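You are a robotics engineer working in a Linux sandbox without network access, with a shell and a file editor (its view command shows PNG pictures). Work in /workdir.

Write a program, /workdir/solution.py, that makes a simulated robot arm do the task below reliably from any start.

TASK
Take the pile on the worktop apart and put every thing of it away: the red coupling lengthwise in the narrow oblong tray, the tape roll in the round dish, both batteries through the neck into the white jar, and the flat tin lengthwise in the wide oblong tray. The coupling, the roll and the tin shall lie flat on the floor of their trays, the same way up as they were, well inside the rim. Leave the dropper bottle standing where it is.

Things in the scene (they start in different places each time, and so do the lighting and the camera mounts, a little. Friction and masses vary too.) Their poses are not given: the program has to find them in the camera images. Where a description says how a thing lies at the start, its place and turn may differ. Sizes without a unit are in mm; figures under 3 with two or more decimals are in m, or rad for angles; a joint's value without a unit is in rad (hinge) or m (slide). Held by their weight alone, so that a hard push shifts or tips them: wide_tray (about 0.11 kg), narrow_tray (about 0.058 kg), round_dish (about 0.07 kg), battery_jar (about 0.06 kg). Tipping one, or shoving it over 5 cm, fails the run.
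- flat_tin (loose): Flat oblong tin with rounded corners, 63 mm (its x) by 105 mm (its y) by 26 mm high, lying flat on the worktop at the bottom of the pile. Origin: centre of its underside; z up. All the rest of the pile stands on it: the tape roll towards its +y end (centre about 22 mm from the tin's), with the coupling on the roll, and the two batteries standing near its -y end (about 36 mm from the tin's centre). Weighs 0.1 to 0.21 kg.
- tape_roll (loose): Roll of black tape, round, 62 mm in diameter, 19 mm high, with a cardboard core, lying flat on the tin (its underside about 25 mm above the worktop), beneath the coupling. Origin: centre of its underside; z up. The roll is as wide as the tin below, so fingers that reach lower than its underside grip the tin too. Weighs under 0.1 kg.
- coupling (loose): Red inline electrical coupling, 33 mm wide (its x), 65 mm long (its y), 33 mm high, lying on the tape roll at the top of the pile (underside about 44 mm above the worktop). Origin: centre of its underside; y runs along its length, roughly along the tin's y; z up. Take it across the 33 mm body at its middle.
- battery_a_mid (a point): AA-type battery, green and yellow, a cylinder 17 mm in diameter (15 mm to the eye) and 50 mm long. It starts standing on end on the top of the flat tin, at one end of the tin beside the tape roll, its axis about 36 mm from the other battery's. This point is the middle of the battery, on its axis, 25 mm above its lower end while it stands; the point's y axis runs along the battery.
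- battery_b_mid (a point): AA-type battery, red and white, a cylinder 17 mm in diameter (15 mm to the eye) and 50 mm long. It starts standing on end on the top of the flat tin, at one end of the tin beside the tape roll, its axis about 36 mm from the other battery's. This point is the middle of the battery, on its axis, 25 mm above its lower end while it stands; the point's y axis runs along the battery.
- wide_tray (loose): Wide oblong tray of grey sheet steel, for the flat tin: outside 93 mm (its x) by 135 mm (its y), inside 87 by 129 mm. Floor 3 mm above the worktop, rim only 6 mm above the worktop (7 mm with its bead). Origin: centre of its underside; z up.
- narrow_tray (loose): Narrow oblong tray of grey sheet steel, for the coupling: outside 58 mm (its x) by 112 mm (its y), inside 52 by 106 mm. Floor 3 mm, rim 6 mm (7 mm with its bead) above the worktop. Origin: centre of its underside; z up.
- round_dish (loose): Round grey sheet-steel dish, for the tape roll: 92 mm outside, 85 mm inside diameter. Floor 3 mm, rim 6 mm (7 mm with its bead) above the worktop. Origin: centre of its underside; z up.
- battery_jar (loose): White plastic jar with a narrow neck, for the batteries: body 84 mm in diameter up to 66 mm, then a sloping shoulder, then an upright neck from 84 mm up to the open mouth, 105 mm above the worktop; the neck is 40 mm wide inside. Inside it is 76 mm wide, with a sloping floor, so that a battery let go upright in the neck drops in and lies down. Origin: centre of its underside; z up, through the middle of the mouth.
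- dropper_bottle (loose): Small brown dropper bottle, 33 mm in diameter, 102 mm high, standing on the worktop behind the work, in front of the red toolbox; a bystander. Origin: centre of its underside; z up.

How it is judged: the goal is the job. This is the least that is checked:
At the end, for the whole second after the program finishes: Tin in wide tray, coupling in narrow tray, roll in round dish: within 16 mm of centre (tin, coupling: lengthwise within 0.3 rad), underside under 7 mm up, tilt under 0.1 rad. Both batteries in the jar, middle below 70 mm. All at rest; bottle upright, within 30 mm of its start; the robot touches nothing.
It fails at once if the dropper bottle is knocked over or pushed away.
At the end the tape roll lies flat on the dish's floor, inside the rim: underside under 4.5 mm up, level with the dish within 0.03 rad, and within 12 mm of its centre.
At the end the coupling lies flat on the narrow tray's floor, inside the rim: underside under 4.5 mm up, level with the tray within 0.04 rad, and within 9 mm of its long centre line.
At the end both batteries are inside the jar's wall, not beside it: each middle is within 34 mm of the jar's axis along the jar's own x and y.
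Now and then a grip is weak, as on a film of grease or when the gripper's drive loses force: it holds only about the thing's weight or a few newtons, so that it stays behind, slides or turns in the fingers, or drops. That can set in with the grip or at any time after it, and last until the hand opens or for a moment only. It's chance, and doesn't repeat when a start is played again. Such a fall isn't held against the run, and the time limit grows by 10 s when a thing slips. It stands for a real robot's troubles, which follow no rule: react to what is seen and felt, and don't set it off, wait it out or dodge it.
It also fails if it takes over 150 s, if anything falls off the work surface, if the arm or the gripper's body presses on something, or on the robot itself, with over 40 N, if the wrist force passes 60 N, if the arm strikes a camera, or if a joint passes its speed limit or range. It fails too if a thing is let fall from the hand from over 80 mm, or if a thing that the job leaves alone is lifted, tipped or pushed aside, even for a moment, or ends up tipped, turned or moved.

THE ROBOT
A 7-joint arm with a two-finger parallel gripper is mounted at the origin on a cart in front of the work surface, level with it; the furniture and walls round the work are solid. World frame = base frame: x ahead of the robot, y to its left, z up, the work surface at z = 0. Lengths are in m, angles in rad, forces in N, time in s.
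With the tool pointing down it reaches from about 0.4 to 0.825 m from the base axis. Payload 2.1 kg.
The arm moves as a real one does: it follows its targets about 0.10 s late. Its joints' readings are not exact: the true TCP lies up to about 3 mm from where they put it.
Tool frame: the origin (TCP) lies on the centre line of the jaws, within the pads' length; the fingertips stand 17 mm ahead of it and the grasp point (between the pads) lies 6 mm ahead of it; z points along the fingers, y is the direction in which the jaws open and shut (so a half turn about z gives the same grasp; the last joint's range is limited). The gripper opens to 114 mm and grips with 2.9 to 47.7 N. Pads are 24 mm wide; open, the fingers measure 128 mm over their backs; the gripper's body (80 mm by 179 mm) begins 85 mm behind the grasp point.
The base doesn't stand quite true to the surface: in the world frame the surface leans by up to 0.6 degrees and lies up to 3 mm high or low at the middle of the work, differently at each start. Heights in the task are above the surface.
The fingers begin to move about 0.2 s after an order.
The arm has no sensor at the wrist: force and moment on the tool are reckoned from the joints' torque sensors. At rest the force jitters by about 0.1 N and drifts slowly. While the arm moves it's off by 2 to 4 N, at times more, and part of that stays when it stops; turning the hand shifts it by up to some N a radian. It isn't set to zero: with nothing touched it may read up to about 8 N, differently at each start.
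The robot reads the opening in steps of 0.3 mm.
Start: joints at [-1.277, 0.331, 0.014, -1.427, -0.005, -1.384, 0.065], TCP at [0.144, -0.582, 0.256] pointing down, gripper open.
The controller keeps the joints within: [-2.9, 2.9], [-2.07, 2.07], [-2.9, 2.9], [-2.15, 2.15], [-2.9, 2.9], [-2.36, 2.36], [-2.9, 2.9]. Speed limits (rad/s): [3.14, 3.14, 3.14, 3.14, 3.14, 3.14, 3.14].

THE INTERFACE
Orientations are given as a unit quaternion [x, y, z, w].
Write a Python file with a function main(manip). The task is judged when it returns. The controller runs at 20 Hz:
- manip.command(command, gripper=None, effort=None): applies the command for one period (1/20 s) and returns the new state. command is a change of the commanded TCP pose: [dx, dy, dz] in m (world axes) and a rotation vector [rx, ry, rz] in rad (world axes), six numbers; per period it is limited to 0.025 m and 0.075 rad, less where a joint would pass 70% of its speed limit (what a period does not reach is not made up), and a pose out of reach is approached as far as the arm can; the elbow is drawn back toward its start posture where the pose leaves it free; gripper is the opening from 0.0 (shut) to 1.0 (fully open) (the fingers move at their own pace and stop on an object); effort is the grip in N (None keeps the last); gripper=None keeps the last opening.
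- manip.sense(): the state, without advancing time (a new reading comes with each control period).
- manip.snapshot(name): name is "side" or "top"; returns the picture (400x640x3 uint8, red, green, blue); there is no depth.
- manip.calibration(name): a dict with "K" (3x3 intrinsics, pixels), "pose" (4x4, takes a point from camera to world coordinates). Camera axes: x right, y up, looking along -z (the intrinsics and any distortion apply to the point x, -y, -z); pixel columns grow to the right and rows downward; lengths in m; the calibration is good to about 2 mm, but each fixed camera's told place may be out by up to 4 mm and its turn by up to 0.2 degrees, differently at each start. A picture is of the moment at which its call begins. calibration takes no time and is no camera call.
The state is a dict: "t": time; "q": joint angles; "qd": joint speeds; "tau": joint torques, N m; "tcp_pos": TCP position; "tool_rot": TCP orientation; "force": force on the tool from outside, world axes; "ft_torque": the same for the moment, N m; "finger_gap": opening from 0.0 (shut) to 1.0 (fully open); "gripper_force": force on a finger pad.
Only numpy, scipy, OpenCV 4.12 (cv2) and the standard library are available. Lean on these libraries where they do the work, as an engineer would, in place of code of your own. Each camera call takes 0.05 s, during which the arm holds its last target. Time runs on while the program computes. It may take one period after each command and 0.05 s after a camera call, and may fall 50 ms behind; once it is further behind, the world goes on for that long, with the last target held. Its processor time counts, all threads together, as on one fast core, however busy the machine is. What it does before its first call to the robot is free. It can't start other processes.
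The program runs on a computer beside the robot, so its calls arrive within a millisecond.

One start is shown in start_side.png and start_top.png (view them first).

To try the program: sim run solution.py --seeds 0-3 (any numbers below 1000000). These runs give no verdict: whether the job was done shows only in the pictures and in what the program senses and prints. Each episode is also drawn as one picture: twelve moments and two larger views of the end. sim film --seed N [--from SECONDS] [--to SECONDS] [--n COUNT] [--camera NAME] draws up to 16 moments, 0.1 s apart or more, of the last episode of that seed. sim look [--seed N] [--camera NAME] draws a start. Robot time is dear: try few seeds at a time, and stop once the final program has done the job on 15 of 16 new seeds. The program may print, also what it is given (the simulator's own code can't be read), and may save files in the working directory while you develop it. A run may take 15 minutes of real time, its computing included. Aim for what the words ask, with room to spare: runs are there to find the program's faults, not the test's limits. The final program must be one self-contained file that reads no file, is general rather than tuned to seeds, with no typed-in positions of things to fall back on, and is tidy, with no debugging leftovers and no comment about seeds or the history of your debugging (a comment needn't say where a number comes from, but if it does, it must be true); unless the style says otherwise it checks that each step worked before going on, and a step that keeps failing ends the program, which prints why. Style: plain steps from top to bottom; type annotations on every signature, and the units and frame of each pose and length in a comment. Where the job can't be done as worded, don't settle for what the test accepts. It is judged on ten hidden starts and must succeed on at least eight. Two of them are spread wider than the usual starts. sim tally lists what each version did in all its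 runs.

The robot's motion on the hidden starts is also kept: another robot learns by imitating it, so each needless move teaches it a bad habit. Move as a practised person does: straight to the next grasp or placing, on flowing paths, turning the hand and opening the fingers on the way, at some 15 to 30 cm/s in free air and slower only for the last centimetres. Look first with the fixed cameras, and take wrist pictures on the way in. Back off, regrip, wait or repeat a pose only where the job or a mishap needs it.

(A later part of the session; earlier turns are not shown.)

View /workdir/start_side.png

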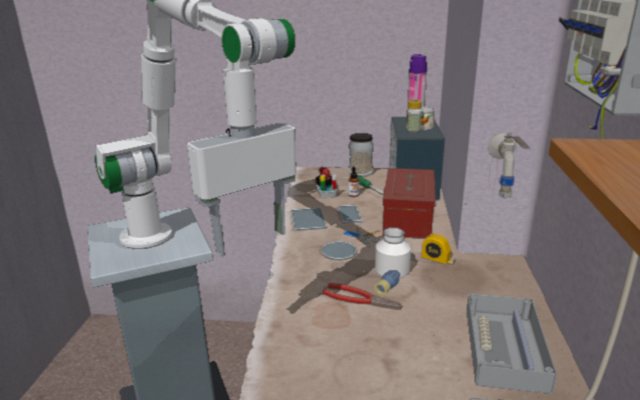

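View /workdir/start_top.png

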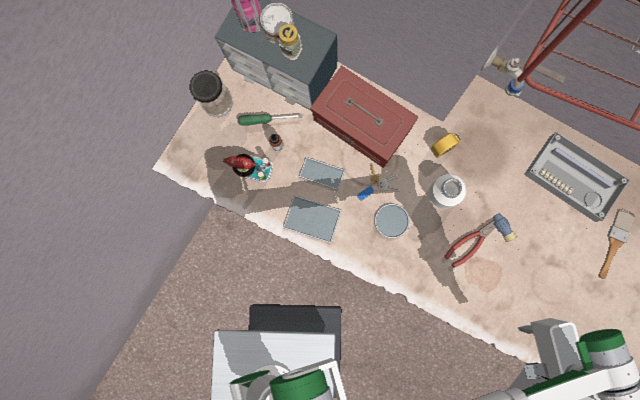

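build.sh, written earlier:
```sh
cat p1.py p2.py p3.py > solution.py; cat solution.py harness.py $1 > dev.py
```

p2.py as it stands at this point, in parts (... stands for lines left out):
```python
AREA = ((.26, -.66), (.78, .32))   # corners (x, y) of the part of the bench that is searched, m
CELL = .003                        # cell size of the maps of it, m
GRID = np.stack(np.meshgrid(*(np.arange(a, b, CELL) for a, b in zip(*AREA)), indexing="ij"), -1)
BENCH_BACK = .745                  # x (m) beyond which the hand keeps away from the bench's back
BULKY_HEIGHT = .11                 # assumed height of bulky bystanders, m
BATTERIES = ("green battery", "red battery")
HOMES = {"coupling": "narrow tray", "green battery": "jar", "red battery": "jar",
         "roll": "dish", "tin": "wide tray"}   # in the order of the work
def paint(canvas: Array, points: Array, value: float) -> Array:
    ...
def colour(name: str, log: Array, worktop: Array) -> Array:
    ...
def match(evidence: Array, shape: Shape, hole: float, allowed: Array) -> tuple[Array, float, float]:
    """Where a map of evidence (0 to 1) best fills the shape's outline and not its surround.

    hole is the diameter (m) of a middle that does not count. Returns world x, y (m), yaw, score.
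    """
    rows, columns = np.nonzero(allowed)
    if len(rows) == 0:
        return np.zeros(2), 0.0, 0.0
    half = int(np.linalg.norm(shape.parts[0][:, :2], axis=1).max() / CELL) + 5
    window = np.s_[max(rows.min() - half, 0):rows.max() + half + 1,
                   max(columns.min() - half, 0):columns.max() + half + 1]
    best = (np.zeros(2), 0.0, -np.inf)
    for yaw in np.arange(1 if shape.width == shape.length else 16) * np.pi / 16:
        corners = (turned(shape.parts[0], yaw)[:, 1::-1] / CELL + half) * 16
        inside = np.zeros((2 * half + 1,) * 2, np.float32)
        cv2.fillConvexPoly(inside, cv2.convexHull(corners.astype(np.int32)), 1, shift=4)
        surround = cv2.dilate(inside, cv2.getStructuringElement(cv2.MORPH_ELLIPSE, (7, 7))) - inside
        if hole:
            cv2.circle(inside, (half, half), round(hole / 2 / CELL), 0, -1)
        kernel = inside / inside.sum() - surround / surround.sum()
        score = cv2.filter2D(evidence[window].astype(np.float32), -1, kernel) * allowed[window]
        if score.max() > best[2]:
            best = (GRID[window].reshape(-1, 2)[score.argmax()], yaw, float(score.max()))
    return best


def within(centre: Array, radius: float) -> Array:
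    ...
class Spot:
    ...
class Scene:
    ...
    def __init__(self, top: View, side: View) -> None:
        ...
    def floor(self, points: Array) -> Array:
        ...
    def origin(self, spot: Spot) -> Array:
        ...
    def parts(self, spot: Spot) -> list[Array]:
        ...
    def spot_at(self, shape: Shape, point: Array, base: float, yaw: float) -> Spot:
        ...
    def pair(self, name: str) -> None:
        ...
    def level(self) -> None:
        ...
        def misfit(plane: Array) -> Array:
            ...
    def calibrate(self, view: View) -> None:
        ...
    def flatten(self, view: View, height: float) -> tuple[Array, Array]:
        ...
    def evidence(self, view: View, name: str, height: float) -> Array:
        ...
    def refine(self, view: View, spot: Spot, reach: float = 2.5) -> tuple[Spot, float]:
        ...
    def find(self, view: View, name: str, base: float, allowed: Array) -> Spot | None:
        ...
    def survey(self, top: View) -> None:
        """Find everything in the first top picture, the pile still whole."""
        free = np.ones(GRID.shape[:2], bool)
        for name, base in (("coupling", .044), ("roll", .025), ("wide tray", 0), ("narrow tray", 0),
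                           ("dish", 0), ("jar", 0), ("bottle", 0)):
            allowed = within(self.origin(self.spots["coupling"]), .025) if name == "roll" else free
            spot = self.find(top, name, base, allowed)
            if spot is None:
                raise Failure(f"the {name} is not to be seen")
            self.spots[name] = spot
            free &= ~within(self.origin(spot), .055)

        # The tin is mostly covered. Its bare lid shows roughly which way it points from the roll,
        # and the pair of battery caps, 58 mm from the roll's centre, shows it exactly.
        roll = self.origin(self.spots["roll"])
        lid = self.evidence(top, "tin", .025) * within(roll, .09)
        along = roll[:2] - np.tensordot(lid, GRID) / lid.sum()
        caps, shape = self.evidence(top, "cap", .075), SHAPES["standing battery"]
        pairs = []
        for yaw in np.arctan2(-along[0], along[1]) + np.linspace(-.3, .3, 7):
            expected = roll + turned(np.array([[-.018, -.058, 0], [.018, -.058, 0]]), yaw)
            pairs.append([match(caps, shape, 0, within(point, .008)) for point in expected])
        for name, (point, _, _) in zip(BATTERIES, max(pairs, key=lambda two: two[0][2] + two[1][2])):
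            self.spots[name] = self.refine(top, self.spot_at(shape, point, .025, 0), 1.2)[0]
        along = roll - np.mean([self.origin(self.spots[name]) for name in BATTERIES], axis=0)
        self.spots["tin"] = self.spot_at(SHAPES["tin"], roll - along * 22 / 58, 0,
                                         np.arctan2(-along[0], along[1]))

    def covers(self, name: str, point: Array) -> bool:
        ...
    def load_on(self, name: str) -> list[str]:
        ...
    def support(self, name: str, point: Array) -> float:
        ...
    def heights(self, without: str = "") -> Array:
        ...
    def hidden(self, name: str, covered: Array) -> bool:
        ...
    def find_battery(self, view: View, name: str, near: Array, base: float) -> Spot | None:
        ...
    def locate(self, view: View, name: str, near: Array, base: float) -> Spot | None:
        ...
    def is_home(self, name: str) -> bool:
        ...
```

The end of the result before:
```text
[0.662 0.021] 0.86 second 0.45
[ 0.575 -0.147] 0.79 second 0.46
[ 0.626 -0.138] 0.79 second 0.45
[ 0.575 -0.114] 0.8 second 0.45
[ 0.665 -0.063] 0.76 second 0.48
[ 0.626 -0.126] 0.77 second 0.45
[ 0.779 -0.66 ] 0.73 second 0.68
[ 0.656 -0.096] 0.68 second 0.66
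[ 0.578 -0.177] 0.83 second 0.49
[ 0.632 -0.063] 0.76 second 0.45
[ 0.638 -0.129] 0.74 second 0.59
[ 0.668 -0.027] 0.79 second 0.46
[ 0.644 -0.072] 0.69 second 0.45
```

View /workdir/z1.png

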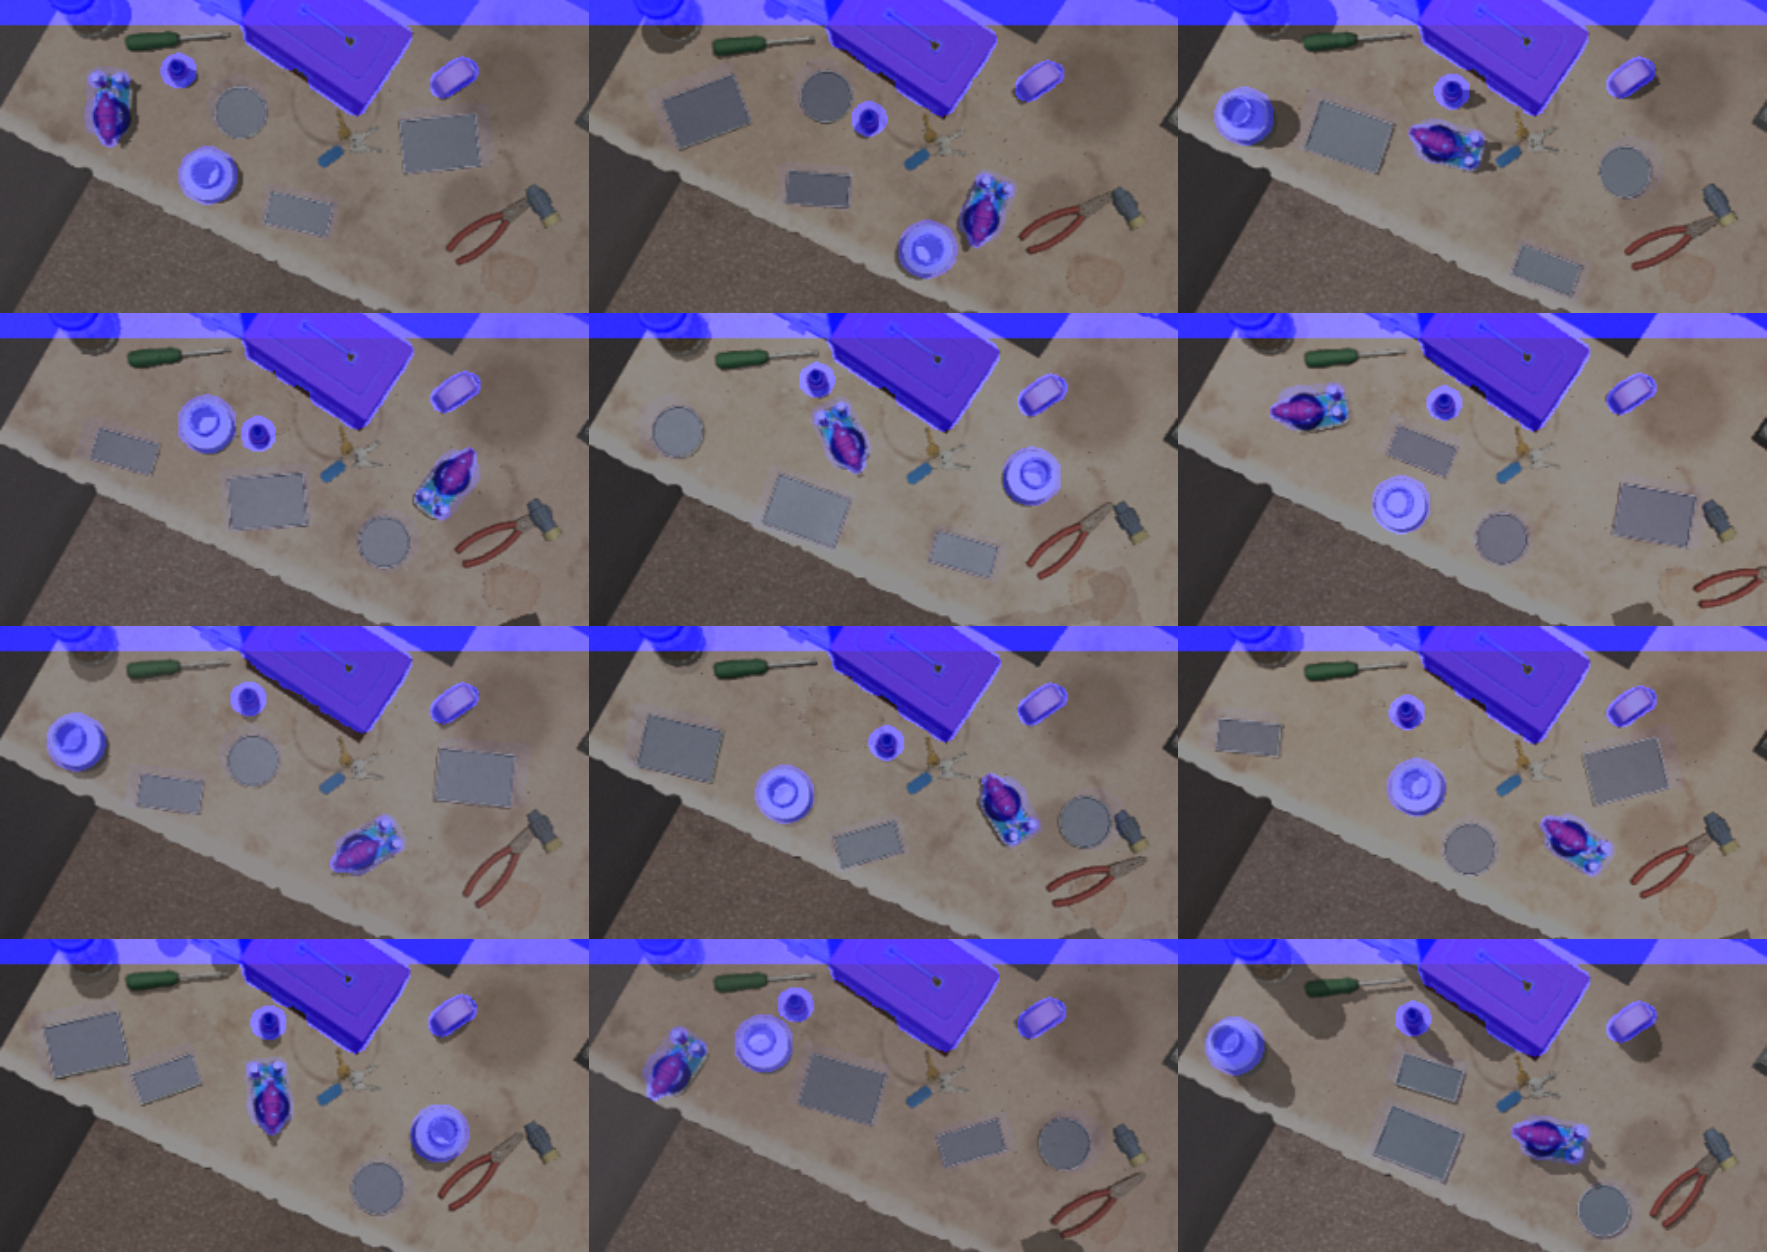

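```bash
cd /workdir; sed -i 's/        free = np.ones(GRID.shape\[:2\], bool)/        free = GRID[..., 0] < BENCH_BACK/; s/score = cv2.filter2D(evidence\[window\].astype(np.float32), -1, kernel) \* allowed\[window\]/score = allowed[window] * cv2.filter2D(evidence[window].astype(np.float32), -1, kernel,\n                                               borderType=cv2.BORDER_REPLICATE)/' p2.py; sh build.sh; sim run dev.py --seeds 0-1
```

```text
seed 0: ran (31.72 s, 0.42 s of it while the program computed)
  peaks (forces smoothed over 0.04 s; joint_speed as a share of its limit): {'wrist_N': 6.6, 'joint_speed': 0.5}
  printed:
    7.6 place coupling True foot [-0.6 -0.   7.8] dz 2.1 plane [ 2.4 -0.   6.7]
        seen coupling True [ 2.1 -0.3] -0.00
    12.7 place green battery True foot [ 0.2 -0.  35.4] dz 72.1 plane [ 2.4 -0.   6.7]
    17.5 place red battery True foot [ 0.1 -0.  35.2] dz 72.2 plane [ 2.7 -0.1  6.9]
    21.8 place roll True foot [-0.1 -0.   6.5] dz 2.6 plane [ 2.8 -0.1  6.9]
        seen roll True [ 0.3 -2.1] 
      28.7 touched above goal 1.0
    29.0 place tin True foot [ 1.  -0.  10.6] dz 1.0 plane [ 2.9 -0.2  6.5]
    {'coupling', 'red battery', 'green battery', 'roll'} set()
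    log 334848 cam [array([-1.6,  0.6,  1.5]), array([1.8, 0.2, 2.5])] [12, 12]
seed 1: ran (22.03 s, 0.58 s of it while the program computed)
  peaks (forces smoothed over 0.04 s; joint_speed as a share of its limit): {'wrist_N': 4.78, 'joint_speed': 0.56}
  printed:
    5.6 place coupling True foot [ 0.6 -0.   8.3] dz 2.9 plane [ 1.  -2.1 -3.7]
        seen coupling True [ 0.  -0.3] -0.00
    10.4 place green battery True foot [-0.5 -0.  35.2] dz 72.4 plane [ 0.8 -2.1 -3.8]
    14.4 place red battery True foot [-0.1 -0.  35.5] dz 72.2 plane [ 0.8 -2.1 -3.9]
    19.3 place roll True foot [ 0.  -0.   6.7] dz 2.8 plane [ 0.7 -2.1 -3.9]
        seen roll True [-4.8 -0.9] 
    {'coupling', 'green battery', 'roll', 'red battery'} set()
    log 348142 cam [array([ 2.2, -1.8,  2.4]), array([0.3, 1.7, 1.1])] [10, 10]
seed 0 drawn, picture: /workdir/pics/film_15_0.png
seed 1 drawn, picture: /workdir/pics/film_15_1.png
2 run
```

View /workdir/pics/film_15_0.png

```bash
cd /workdir; python3 -c "import matplotlib" ; cat > pl.py <<'E'
import pickle,sys,numpy as np,cv2
from scipy.spatial.transform import Rotation as R
np.set_printoptions(precision=1,suppress=True,linewidth=200)
d=pickle.load(open(f'data/r{sys.argv[1]}.pkl','rb'));a,b=float(sys.argv[2]),float(sys.argv[3])
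for l in d['L']:
    if a<=l['t']<=b:
        tip=l['tcp_pos']+R.from_quat(l['tool_rot']).apply([0,0,.017])
        print('%.2f'%l['t'],tip*1000,(tip-l['pose'][:3])*1000,'v%.0f'%(np.linalg.norm(l['c'][:3])*20000),'F',l['force'],'gap %.1f/%.0f'%(l['finger_gap']*114,l['g']*114),'%.1f'%l['gripper_force'])
E
python3 pl.py 334848 2.6 9.3; python3 pl.py 334848 27.8 29.4; cat > sh.py <<'E'
import pickle,sys,numpy as np,cv2
d=pickle.load(open(f'data/r{sys.argv[1]}.pkl','rb'))
P=[(s,p) for n,s,p in d['P'] if n=='top'];idx=[int(a) for a in sys.argv[2:]] or range(len(P));T=[]
for i in idx:
    s,p=P[i];im=cv2.resize(p[80:280,150:490,::-1],None,fx=2.6,fy=2.6,interpolation=cv2.INTER_CUBIC);cv2.putText(im,'%d t=%.1f'%(i,s['t']),(5,25),0,.8,(0,255,255),2);T.append(im)
if len(T)%2:T.append(T[0]*0)
cv2.imwrite('z1.png',np.vstack([np.hstack(T[i:i+2]) for i in range(0,len(T),2)]))
E
python3 sh.py 348142 3 5 7 8 9 10
```

View /workdir/z1.png

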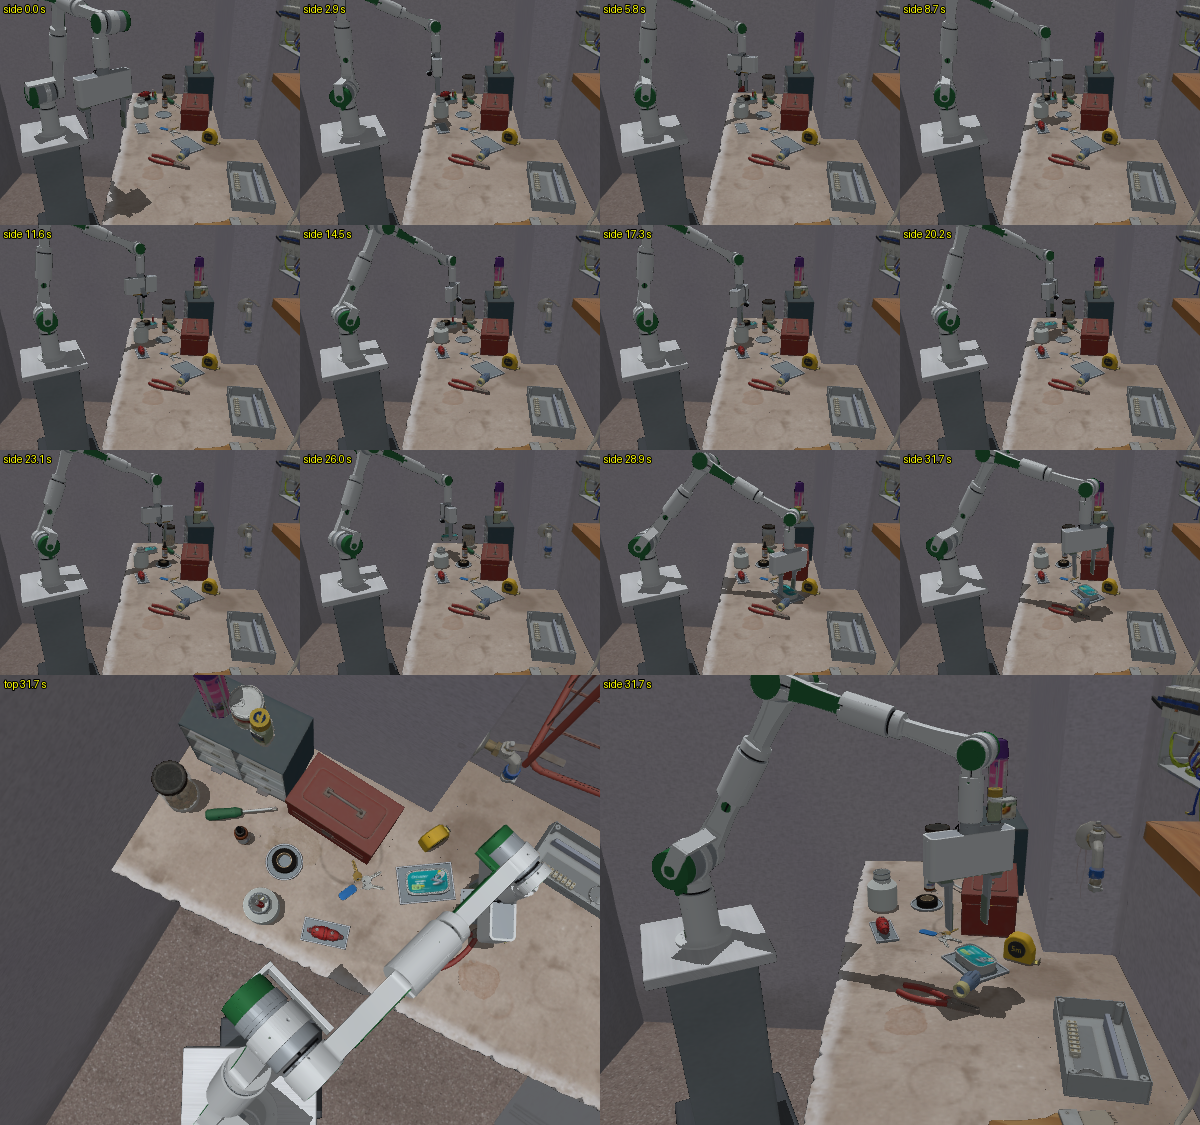

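```text
2.61 [ 414.8 -131.8  167.2] [-7.9 -8.7  3.4] v272 F [-6.  -1.5 -3.5] gap 56.9/57 0.0
2.66 [ 420.6 -120.1  164.7] [-9.1 -8.6  2.8] v272 F [-8.  -1.  -3.7] gap 56.9/57 0.0
2.71 [ 426.9 -108.7  162.7] [-9.7 -8.6  2.6] v272 F [-6.8 -1.2 -5. ] gap 56.9/57 0.0
2.76 [433.9 -97.3 160.8] [-9.7 -8.7  2.6] v272 F [-5.9 -0.8 -4. ] gap 56.9/57 0.0
2.81 [441.1 -86.  158.9] [-9.4 -8.9  2.6] v272 F [-7.9 -2.3 -4.6] gap 56.9/57 0.0
2.86 [448.5 -74.6 157.1] [-9.  -9.   2.6] v272 F [-8.7 -1.2 -3.5] gap 56.9/57 0.0
2.91 [455.5 -63.2 155.3] [-8.9 -9.1  2.6] v272 F [-6.4 -2.7 -3.7] gap 56.9/57 0.0
2.96 [462.5 -51.8 153.4] [-8.9 -9.2  2.6] v272 F [-8.  -2.1 -2.9] gap 56.9/57 0.0
3.01 [469.5 -40.4 151.5] [-8.9 -9.3  2.6] v272 F [-9.4 -2.4 -4.5] gap 56.9/57 0.0
3.06 [476.4 -29.1 149.7] [-9.  -9.4  2.6] v272 F [-5.2 -1.6 -4.3] gap 56.9/57 0.0
3.11 [483.4 -17.9 147.8] [-9.  -9.7  2.6] v272 F [-7.3 -1.9 -4.5] gap 56.9/57 0.0
3.16 [490.3  -6.9 146. ] [ -9.  -10.2   2.6] v272 F [-8.  -2.5 -4.1] gap 56.9/57 0.0
3.21 [497.2   3.8 144.1] [ -9.1 -11.    2.6] v272 F [-8.4 -3.1 -3.9] gap 56.9/57 0.0
3.26 [504.1  14.2 142.2] [ -9.1 -12.1   2.6] v272 F [-8.3 -1.5 -3.5] gap 56.9/57 0.0
3.31 [511.1  24.5 140.3] [ -9.1 -13.3   2.6] v272 F [-8.7 -3.8 -5. ] gap 56.9/57 0.0
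3.36 [518.3  35.2 138.5] [ -8.8 -14.1   2.6] v272 F [-10.6  -4.9  -3.7] gap 56.9/57 0.0
3.46 [529.4  57.1 135.4] [-4.7 -3.6  1.4] v272 F [-9.9 -0.5 -2. ] gap 56.9/57 0.0
3.51 [532.5  65.8 134.8] [-8.6 -6.4  2.6] v273 F [-8.9 -1.7 -3.9] gap 56.9/57 0.0
3.56 [539.1  73.3 133.2] [ -9.  -10.5   2.9] v273 F [-9.3 -4.5 -4. ] gap 56.9/57 0.0
3.66 [552.   88.3 129.7] [-3.  -6.9  1.8] v277 F [-8.8 -4.1 -3.7] gap 56.9/57 0.0
3.71 [554.5  94.7 127.8] [ -7.3 -11.8   4. ] v282 F [-9.7 -4.7 -3. ] gap 56.9/57 0.0
3.76 [561.7 103.6 123.3] [ -6.5 -13.4   6.4] v282 F [-8.8 -4.5 -1.6] gap 56.9/57 0.0
3.81 [568.5 114.2 116.2] [ -5.1 -11.8   8.6] v259 F [-8.9 -5.2 -3.1] gap 56.9/57 0.0
3.86 [574.1 124.6 107.2] [-3.3 -8.4  9.7] v232 F [-9.2 -4.9 -1.9] gap 56.9/57 0.0
3.91 [576.5 133.7  97.1] [-3.1 -4.   9.9] v199 F [-8.2 -3.4 -3.4] gap 56.9/57 0.0
3.96 [578.3 141.7  87.5] [-2.4  1.4  9.8] v158 F [-10.1  -3.8  -2.7] gap 56.9/57 0.0
4.01 [580.5 146.1  79.7] [-0.3  4.6  9.8] v107 F [-8.6 -2.1 -2.8] gap 56.9/57 0.0
4.06 [581.  146.3  72.8] [0.6 4.4 8.2] v61 F [-9.  -1.5 -2.6] gap 56.9/57 0.0
4.11 [580.8 144.4  67.7] [0.8 2.4 6. ] v33 F [-8.3 -3.1 -2.8] gap 56.9/57 0.0
4.16 [580.9 140.7  64.5] [ 1.4 -1.5  4.3] v33 F [-8.2 -2.6 -3. ] gap 56.9/57 0.0
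4.21 [580.5 138.   62.5] [ 1.  -4.2  3.8] v29 F [-7.9 -1.8 -3.7] gap 56.9/57 0.0
4.26 [579.8 137.   60.8] [ 0.3 -5.1  3.3] v22 F [-6.3 -4.3 -3. ] gap 56.9/57 0.0
4.31 [579.2 138.2  59.3] [-0.2 -4.   2.7] v16 F [-7.6 -3.9 -5. ] gap 56.9/57 0.0
4.36 [579.6 139.7  58.2] [ 0.2 -2.5  1.9] v11 F [-9.6 -4.8 -5.5] gap 56.9/57 0.0
4.41 [580.3 141.4  57.2] [ 0.8 -0.7  1. ] v7 F [-10.2  -4.3  -5.2] gap 56.9/0 0.0
4.46 [579.8 142.7  56.5] [0.4 0.6 0.3] v3 F [-7.7 -4.9 -3.1] gap 56.9/0 0.0
4.61 [577.4 144.8  55.2] [-2.   2.6 -1. ] v8 F [-9.2 -4.3 -2.7] gap 54.0/0 0.0
4.66 [578.3 144.1  55.4] [-1.2  1.9 -0.8] v8 F [-9.7 -4.3 -3.6] gap 48.5/0 0.0
4.71 [579.3 143.3  55.7] [-0.2  1.2 -0.5] v6 F [-9.1 -3.2 -2.5] gap 42.2/0 0.0
4.76 [579.6 142.6  56. ] [ 0.2  0.5 -0.2] v3 F [-9.1 -3.6 -4.3] gap 35.6/0 0.0
4.81 [579.8 142.2  56.1] [ 0.4  0.1 -0.1] v0 F [-9.7 -3.3 -4.7] gap 33.0/0 24.9
4.86 [579.8 142.   56.1] [ 0.4 -0.2 -0.1] v0 F [-9.5 -3.8 -4.9] gap 33.0/0 24.9
4.91 [579.8 142.   56.1] [ 0.3 -0.2 -0.1] v3 F [-9.4 -3.7 -5.3] gap 33.0/0 24.9
4.96 [579.7 142.1  56.2] [ 0.2 -0.1 -0.1] v9 F [-9.8 -3.4 -5.7] gap 33.0/0 24.9
5.01 [579.6 142.3  56.5] [ 0.1  0.1 -0.3] v29 F [-9.8 -3.7 -6.1] gap 33.0/0 24.9
5.06 [579.5 142.6  57.1] [-0.   0.4 -1.1] v69 F [-8.6 -4.2 -5.5] gap 33.0/0 24.9
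5.11 [579.  143.   58.2] [-0.4  1.  -3.5] v123 F [-9.7 -4.  -6.3] gap 33.0/0 24.9
5.16 [577.8 142.9  61.2] [-1.   2.  -6.4] v180 F [-10.5  -4.6  -6.8] gap 33.0/0 24.9
5.21 [576.8 142.6  67.6] [-0.7  4.4 -8.5] v228 F [-9.5 -4.  -6.4] gap 33.0/0 24.9
5.26 [575.4 141.8  76.4] [ 0.2  8.5 -9.5] v265 F [-8.2 -3.7 -5.6] gap 33.0/0 24.9
5.31 [573.  137.5  86.6] [ 1.5 11.6 -9.6] v298 F [-6.7 -2.4 -8.4] gap 33.0/0 24.9
5.36 [571.1 130.   98. ] [ 4.2 13.7 -8.4] v317 F [-8.4 -2.9 -4.7] gap 33.0/0 24.9
5.41 [568.2 120.2 109.4] [ 6.7 15.1 -6.8] v312 F [-8.4 -3.4 -4.4] gap 33.0/0 24.9
5.46 [563.4 108.6 119. ] [ 7.7 15.5 -5.1] v292 F [-9.3 -3.2 -5.4] gap 33.0/0 24.9
5.51 [558.2  96.2 126.5] [ 8.5 15.4 -2.8] v278 F [-8.7 -4.9 -5.8] gap 33.0/0 24.9
5.56 [552.6  83.6 131.3] [ 8.8 15.  -0.4] v274 F [-9.7 -4.5 -4.3] gap 33.0/0 24.9
5.61 [546.6  71.  133.6] [ 8.8 14.7  1.4] v274 F [-9.  -4.5 -4.4] gap 33.0/0 24.9
5.66 [540.   58.3 134.3] [ 8.2 14.3  2.1] v274 F [-7.7 -6.4 -4.4] gap 33.0/0 24.9
5.71 [533.8  45.8 134.3] [ 7.9 14.1  2.1] v274 F [-6.7 -6.6 -4.4] gap 33.0/0 24.9
5.76 [527.9  33.4 134.3] [ 7.9 13.9  2.1] v273 F [-9.8 -4.7 -6.2] gap 33.0/0 24.9
5.81 [522.   21.  134.2] [ 8.  13.8  2.1] v273 F [-9.1 -4.9 -5.7] gap 33.0/0 24.9
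5.86 [516.1   8.6 134.2] [ 8.1 13.6  2. ] v273 F [-7.2 -7.5 -4.3] gap 33.0/0 24.9
5.91 [510.3  -3.8 134.2] [ 8.2 13.5  2. ] v273 F [-8.5 -8.  -4.1] gap 33.0/0 24.9
5.96 [504.5 -16.2 134.2] [ 8.3 13.4  2. ] v273 F [-8.3 -9.4 -3.3] gap 33.0/0 24.9
6.01 [498.6 -28.6 134.2] [ 8.4 13.2  2.1] v273 F [-8.  -7.3 -6.2] gap 33.0/0 24.9
6.06 [492.8 -41.  134.3] [ 8.5 13.1  2.1] v273 F [-7.  -8.1 -5.6] gap 33.0/0 24.9
6.11 [486.9 -53.4 134.3] [ 8.6 13.   2.1] v273 F [-8.2 -8.8 -4.6] gap 33.0/0 24.9
6.16 [481.1 -65.9 134.3] [ 8.7 12.8  2.1] v273 F [-8.6 -8.6 -5.6] gap 33.0/0 24.9
6.21 [475.2 -78.3 134.3] [ 8.8 12.7  2.1] v274 F [ -7.  -11.5  -5.2] gap 33.0/0 24.9
6.26 [469.4 -90.7 134. ] [ 9.  12.5  2.4] v277 F [ -7.1 -10.5  -5.7] gap 33.0/0 24.9
6.31 [ 463.8 -103.2  132.9] [ 9.3 12.3  3.5] v292 F [ -7.7 -10.1  -3.5] gap 33.0/0 24.9
6.36 [ 458.3 -115.6  129.8] [ 9.7 12.1  5.5] v310 F [ -6.4 -12.3  -3.2] gap 33.0/0 24.9
6.41 [ 452.7 -128.   125. ] [10.  11.8  8.5] v314 F [ -6.8 -12.2  -3.3] gap 33.0/0 24.9
6.46 [ 446.8 -140.   117.7] [ 9.6 11.  10.8] v294 F [ -6.9 -11.7  -3.1] gap 33.0/0 24.9
6.51 [ 441.1 -151.2  108.5] [ 8.4  9.3 11.7] v261 F [ -6.8 -12.3  -4. ] gap 33.0/0 24.9
6.56 [ 435.5 -162.    98.6] [ 6.4  6.  11.9] v230 F [ -7.2 -13.1  -4.8] gap 33.0/0 24.9
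6.61 [ 430.2 -171.6   88.7] [ 3.5  1.3 12.1] v211 F [ -6.6 -14.2  -4.6] gap 33.0/0 24.9
6.66 [ 426.9 -176.9   78.5] [ 1.6 -1.3 12. ] v204 F [ -5.4 -12.9  -3.5] gap 33.0/0 24.9
6.71 [ 426.6 -177.3   68.2] [ 1.7 -0.7 11.8] v203 F [ -4.5 -12.3  -3.9] gap 33.0/0 24.9
6.76 [ 426.6 -177.4   57.9] [ 1.8 -0.6 11.7] v194 F [ -8.2 -13.7  -3.9] gap 33.0/0 24.9
6.81 [ 427.4 -176.3   47.9] [ 2.6  0.5 11.3] v165 F [ -6.7 -13.5  -4.4] gap 33.0/0 24.9
6.86 [ 428.2 -175.3   38.7] [ 3.5  1.5 10.2] v118 F [ -5.9 -12.4  -3.7] gap 33.0/0 24.9
6.91 [ 428.6 -175.2   31.1] [3.9 1.6 8.5] v72 F [ -6.2 -13.2  -2.4] gap 33.0/0 24.9
6.96 [ 428.6 -175.8   25.6] [3.8 1.  6.5] v43 F [ -7.  -14.5  -3.9] gap 33.0/0 24.9
7.01 [ 428.4 -176.3   21.7] [3.6 0.5 4.7] v33 F [ -6.2 -14.1  -5.4] gap 33.0/0 24.9
7.06 [ 427.8 -176.7   19. ] [3.1 0.1 3.5] v29 F [ -6.5 -13.4  -4. ] gap 33.0/0 24.9
7.11 [ 427.1 -177.1   17. ] [ 2.3 -0.2  2.7] v21 F [ -6.5 -12.5  -3.5] gap 33.0/0 24.9
7.16 [ 426.3 -177.3   15.4] [ 1.5 -0.5  1.9] v12 F [ -5.5 -13.   -2.4] gap 33.0/0 24.9
7.21 [ 425.5 -177.5   14.2] [ 0.8 -0.6  1.1] v6 F [ -4.9 -12.   -4.1] gap 33.0/0 24.9
7.26 [ 425.  -177.6   13.5] [ 0.2 -0.7  0.5] v3 F [ -4.4 -12.   -2.2] gap 33.0/0 24.9
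7.31 [ 424.9 -177.6   13.5] [ 0.2 -0.8  0.5] v2 F [ -4.  -13.   -1.2] gap 33.0/0 24.9
7.36 [ 424.9 -177.6   13.5] [ 0.2 -0.8  0.5] v0 F [ -4.2 -13.   -0.5] gap 33.0/45 24.9
7.51 [ 424.9 -177.6   13.4] [ 0.1 -0.7  0.4] v0 F [ -3.9 -12.6   2.2] gap 33.0/45 24.9
7.56 [ 424.5 -177.7   12.7] [-0.2 -0.8 -0.3] v0 F [ -3.7 -13.   -3.2] gap 35.9/45 0.0
7.61 [ 423.4 -177.5   12.2] [-1.3 -0.7 -0.8] v0 F [ -3.9 -12.9  -3.7] gap 41.1/45 0.0
7.66 [ 422.6 -177.4   12. ] [-2.1 -0.5 -1. ] v5 F [ -3.2 -12.8  -3.9] gap 43.6/45 0.0
7.71 [ 422.3 -177.2   11.9] [-2.4 -0.4 -1.2] v13 F [ -3.4 -12.6  -4.1] gap 44.5/45 0.0
7.76 [ 422.3 -177.1   12. ] [-2.4 -0.3 -1.6] v32 F [ -3.1 -12.4  -4.1] gap 44.8/45 0.0
7.81 [ 422.3 -176.9   12. ] [-2.5 -0.1 -3. ] v69 F [ -3.1 -12.5  -4.3] gap 45.1/45 0.0
7.86 [ 421.8 -176.6   13. ] [-2.9  0.2 -5.3] v120 F [ -2.7 -13.4  -4.1] gap 45.1/45 0.0
7.91 [ 420.7 -176.1   16.9] [-4.1  0.8 -7.2] v166 F [ -3.6 -12.8  -5.9] gap 45.1/45 0.0
7.96 [ 420.  -175.8   23.5] [-4.8  1.1 -8.5] v192 F [ -7.4 -14.5  -5.3] gap 45.1/45 0.0
8.01 [ 420.9 -176.    32.1] [-4.   0.7 -9.3] v199 F [ -6.2 -13.1  -5.1] gap 45.1/45 0.0
8.06 [ 422.3 -176.1   41.6] [-3.3 -0.4 -9.5] v206 F [ -4.9 -13.5  -5.4] gap 45.1/35 0.0
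8.11 [ 423.8 -175.7   51.5] [-3.5 -2.4 -9.4] v225 F [ -5.5 -13.5  -5. ] gap 45.1/35 0.0
8.16 [ 425.4 -174.3   61.4] [-5.2 -5.5 -9.3] v256 F [ -5.4 -14.5  -6. ] gap 45.1/35 0.0
8.21 [ 427.4 -171.5   71.4] [-8.  -9.3 -9.1] v290 F [ -7.9 -15.1  -3.4] gap 45.1/35 0.0
8.26 [ 431.8 -165.6   81.1] [ -9.9 -12.   -9.1] v318 F [ -6.3 -14.6  -5.1] gap 42.2/35 0.0
8.31 [ 438.8 -156.6   90.9] [-10.3 -13.1  -9.1] v327 F [ -8.1 -14.4  -3.5] gap 37.6/35 0.0
8.36 [ 446.6 -146.6  100.4] [-10.3 -13.9  -8.8] v313 F [ -6.3 -15.5  -4.8] gap 35.9/35 0.0
8.41 [ 455.1 -135.6  109.1] [ -9.9 -13.9  -7.7] v291 F [ -6.7 -14.7  -3.9] gap 35.3/35 0.0
8.46 [ 464.1 -123.6  115.9] [ -8.9 -12.9  -5.7] v278 F [ -5.6 -15.8  -4.2] gap 35.0/35 0.0
8.51 [ 473.6 -110.7  121.2] [ -7.5 -11.1  -2.6] v274 F [ -5.4 -13.1  -3.6] gap 35.0/35 0.0
8.56 [482.8 -98.2 124. ] [-6.3 -9.6 -0.4] v273 F [ -7.1 -13.5  -2.6] gap 35.0/35 0.0
8.61 [491.5 -87.9 124.9] [ -5.6 -10.3   0.6] v273 F [ -6.4 -16.1  -4.2] gap 35.0/35 0.0
8.66 [499.6 -77.1 125.2] [ -5.6 -10.5   0.8] v273 F [ -7.  -16.1  -3.9] gap 35.0/35 0.0
8.71 [507.3 -66.  125.2] [ -6.  -10.5   0.8] v273 F [ -5.6 -15.2  -3.5] gap 35.0/35 0.0
8.76 [515.2 -54.9 125.1] [ -6.1 -10.4   0.8] v273 F [ -4.4 -15.6  -4.9] gap 35.0/35 0.0
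8.81 [523.3 -43.9 125.1] [ -6.1 -10.4   0.8] v273 F [ -6.2 -14.7  -4.1] gap 35.0/35 0.0
8.86 [531.3 -32.9 125.1] [ -6.1 -10.5   0.8] v273 F [ -5.3 -15.7  -2.6] gap 35.0/35 0.0
8.91 [539.4 -21.9 125.1] [ -6.1 -10.5   0.7] v273 F [ -5.  -16.3  -3.1] gap 35.0/35 0.0
8.96 [547.5 -10.9 125.1] [ -6.  -10.5   0.7] v273 F [ -6.5 -17.1  -3.7] gap 35.0/35 0.0
9.01 [555.5   0.1 125.1] [ -6.  -10.5   0.7] v273 F [ -7.4 -16.6  -3.8] gap 35.0/35 0.0
9.06 [563.6  11.1 125.1] [ -6.  -10.5   0.7] v273 F [ -7.3 -15.5  -3.5] gap 35.0/35 0.0
9.11 [571.7  22.1 125.1] [ -5.9 -10.5   0.7] v273 F [ -5.3 -16.3  -4.8] gap 35.0/35 0.0
9.16 [579.8  33.2 125.1] [ -5.9 -10.6   0.7] v273 F [ -4.7 -14.7  -3.6] gap 35.0/35 0.0
9.21 [587.8  44.2 125.1] [ -5.9 -10.6   0.7] v273 F [ -5.8 -15.7  -3.9] gap 35.0/35 0.0
9.26 [595.9  55.2 125.1] [ -5.8 -10.6   0.7] v274 F [ -5.2 -15.5  -1.7] gap 35.0/35 0.0
27.81 [ 554.2 -346.1  125.3] [-0.8  8.8 10.5] v330 F [ 0.2  2.8 -3.6] gap 60.0/0 25.0
27.86 [ 552.6 -359.3  116.2] [-1.   8.8 11.2] v326 F [ 1.5  4.  -4.5] gap 60.0/0 25.0
27.91 [ 551.1 -372.2  106.5] [-1.2  8.9 11.2] v311 F [ 2.3  2.2 -3.7] gap 60.0/0 25.0
27.96 [ 549.7 -385.    96.7] [-1.3  8.2 11. ] v285 F [ 1.3  2.4 -3.9] gap 60.0/0 25.0
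28.01 [ 548.6 -397.6   86.8] [-1.4  6.  10.9] v252 F [ 1.6  4.7 -4.6] gap 60.0/0 25.0
28.06 [ 546.5 -409.2   77.1] [-2.7  2.4 10.9] v222 F [ 3.3  1.1 -5. ] gap 60.0/0 25.0
28.11 [ 544.5 -417.5   67.5] [-4.2 -0.6 10.9] v203 F [ 0.5  1.8 -3.5] gap 60.0/0 25.0
28.16 [ 544.7 -422.    57.7] [-3.7 -2.2 10.8] v187 F [ 2.2  1.3 -5.4] gap 60.0/0 25.0
28.21 [ 546.9 -424.2   48.7] [-1.3 -3.3 11.1] v158 F [ 0.8  2.4 -4. ] gap 60.0/0 25.0
28.26 [ 548.8 -424.6   40.1] [ 0.7 -3.4 10.3] v114 F [ 2.2  1.7 -2.6] gap 60.0/0 25.0
28.31 [ 549.3 -423.4   32.2] [ 1.2 -2.2  8. ] v71 F [ 2.2  1.6 -4.2] gap 60.0/0 25.0
28.36 [ 549.7 -422.3   26.1] [ 1.5 -1.1  5.4] v42 F [ 2.9  1.4 -3.9] gap 60.0/0 25.0
28.41 [ 549.9 -421.2   22.1] [ 1.8 -0.   3.5] v32 F [ 3.   1.6 -4.5] gap 60.0/0 25.0
28.46 [ 550.3 -420.4   19.7] [2.1 0.8 2.6] v27 F [ 2.7  2.  -5.7] gap 60.0/0 25.0
28.51 [ 550.9 -419.6   17.9] [2.7 1.6 2. ] v19 F [ 3.1  0.9 -3.6] gap 60.0/0 25.0
28.56 [ 551.4 -418.7   16.4] [3.2 2.5 1.4] v11 F [ 3.3  0.9 -4.2] gap 60.0/0 25.0
28.61 [ 551.1 -419.    15.2] [3.  2.2 0.5] v9 F [ 4.3  2.3 -0.2] gap 60.0/0 25.0
28.66 [ 550.8 -419.2   15.1] [2.6 2.  0.5] v8 F [5.9 3.9 4.2] gap 60.0/0 25.0
28.71 [ 550.8 -419.2   15.1] [2.6 2.  0.5] v20 F [6.1 4.7 4. ] gap 60.0/0 25.0
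28.76 [ 550.6 -419.4   15.1] [ 2.4  1.8 -0.5] v0 F [5.8 4.8 3.2] gap 60.0/72 25.0
28.91 [ 550.  -419.9   15.1] [ 1.8  1.3 -0.5] v0 F [4.5 4.8 2.4] gap 60.0/72 25.0
28.96 [ 549.8 -420.6   14.1] [ 1.6  0.6 -1.5] v0 F [ 2.4  2.7 -2.6] gap 62.9/72 0.0
29.01 [ 548.6 -421.1   12.9] [ 0.5  0.1 -2.8] v0 F [ 2.8  2.6 -2.3] gap 68.1/72 0.0
29.06 [ 547.3 -420.8   12.5] [-0.9  0.4 -3.1] v9 F [ 3.   2.4 -4. ] gap 70.6/72 0.0
29.11 [ 546.6 -420.7   12.8] [-1.6  0.5 -3. ] v17 F [ 2.9  0.8 -3.7] gap 71.5/72 0.0
29.16 [ 546.7 -421.    13.6] [-1.5  0.2 -2.6] v36 F [ 3.   0.6 -3.6] gap 71.8/72 0.0
29.21 [ 547.1 -421.4   15.1] [-1.1 -0.2 -2.5] v73 F [ 1.8  1.  -5. ] gap 72.1/72 0.0
29.26 [ 547.8 -421.9   17.6] [-0.4 -0.7 -3.4] v121 F [ 2.9  2.  -5.6] gap 72.1/72 0.0
29.31 [ 547.  -421.2   21.4] [-1.2 -0.  -5.5] v166 F [ 3.1  1.3 -5.1] gap 72.1/72 0.0
29.36 [ 545.2 -419.6   27.4] [-2.9  1.7 -7.7] v195 F [ 2.9  1.5 -5.9] gap 72.1/72 0.0
Traceback (most recent call last):
  File "<string>", line 1, in <module>
    import matplotlib
ModuleNotFoundError: No module named 'matplotlib'
```

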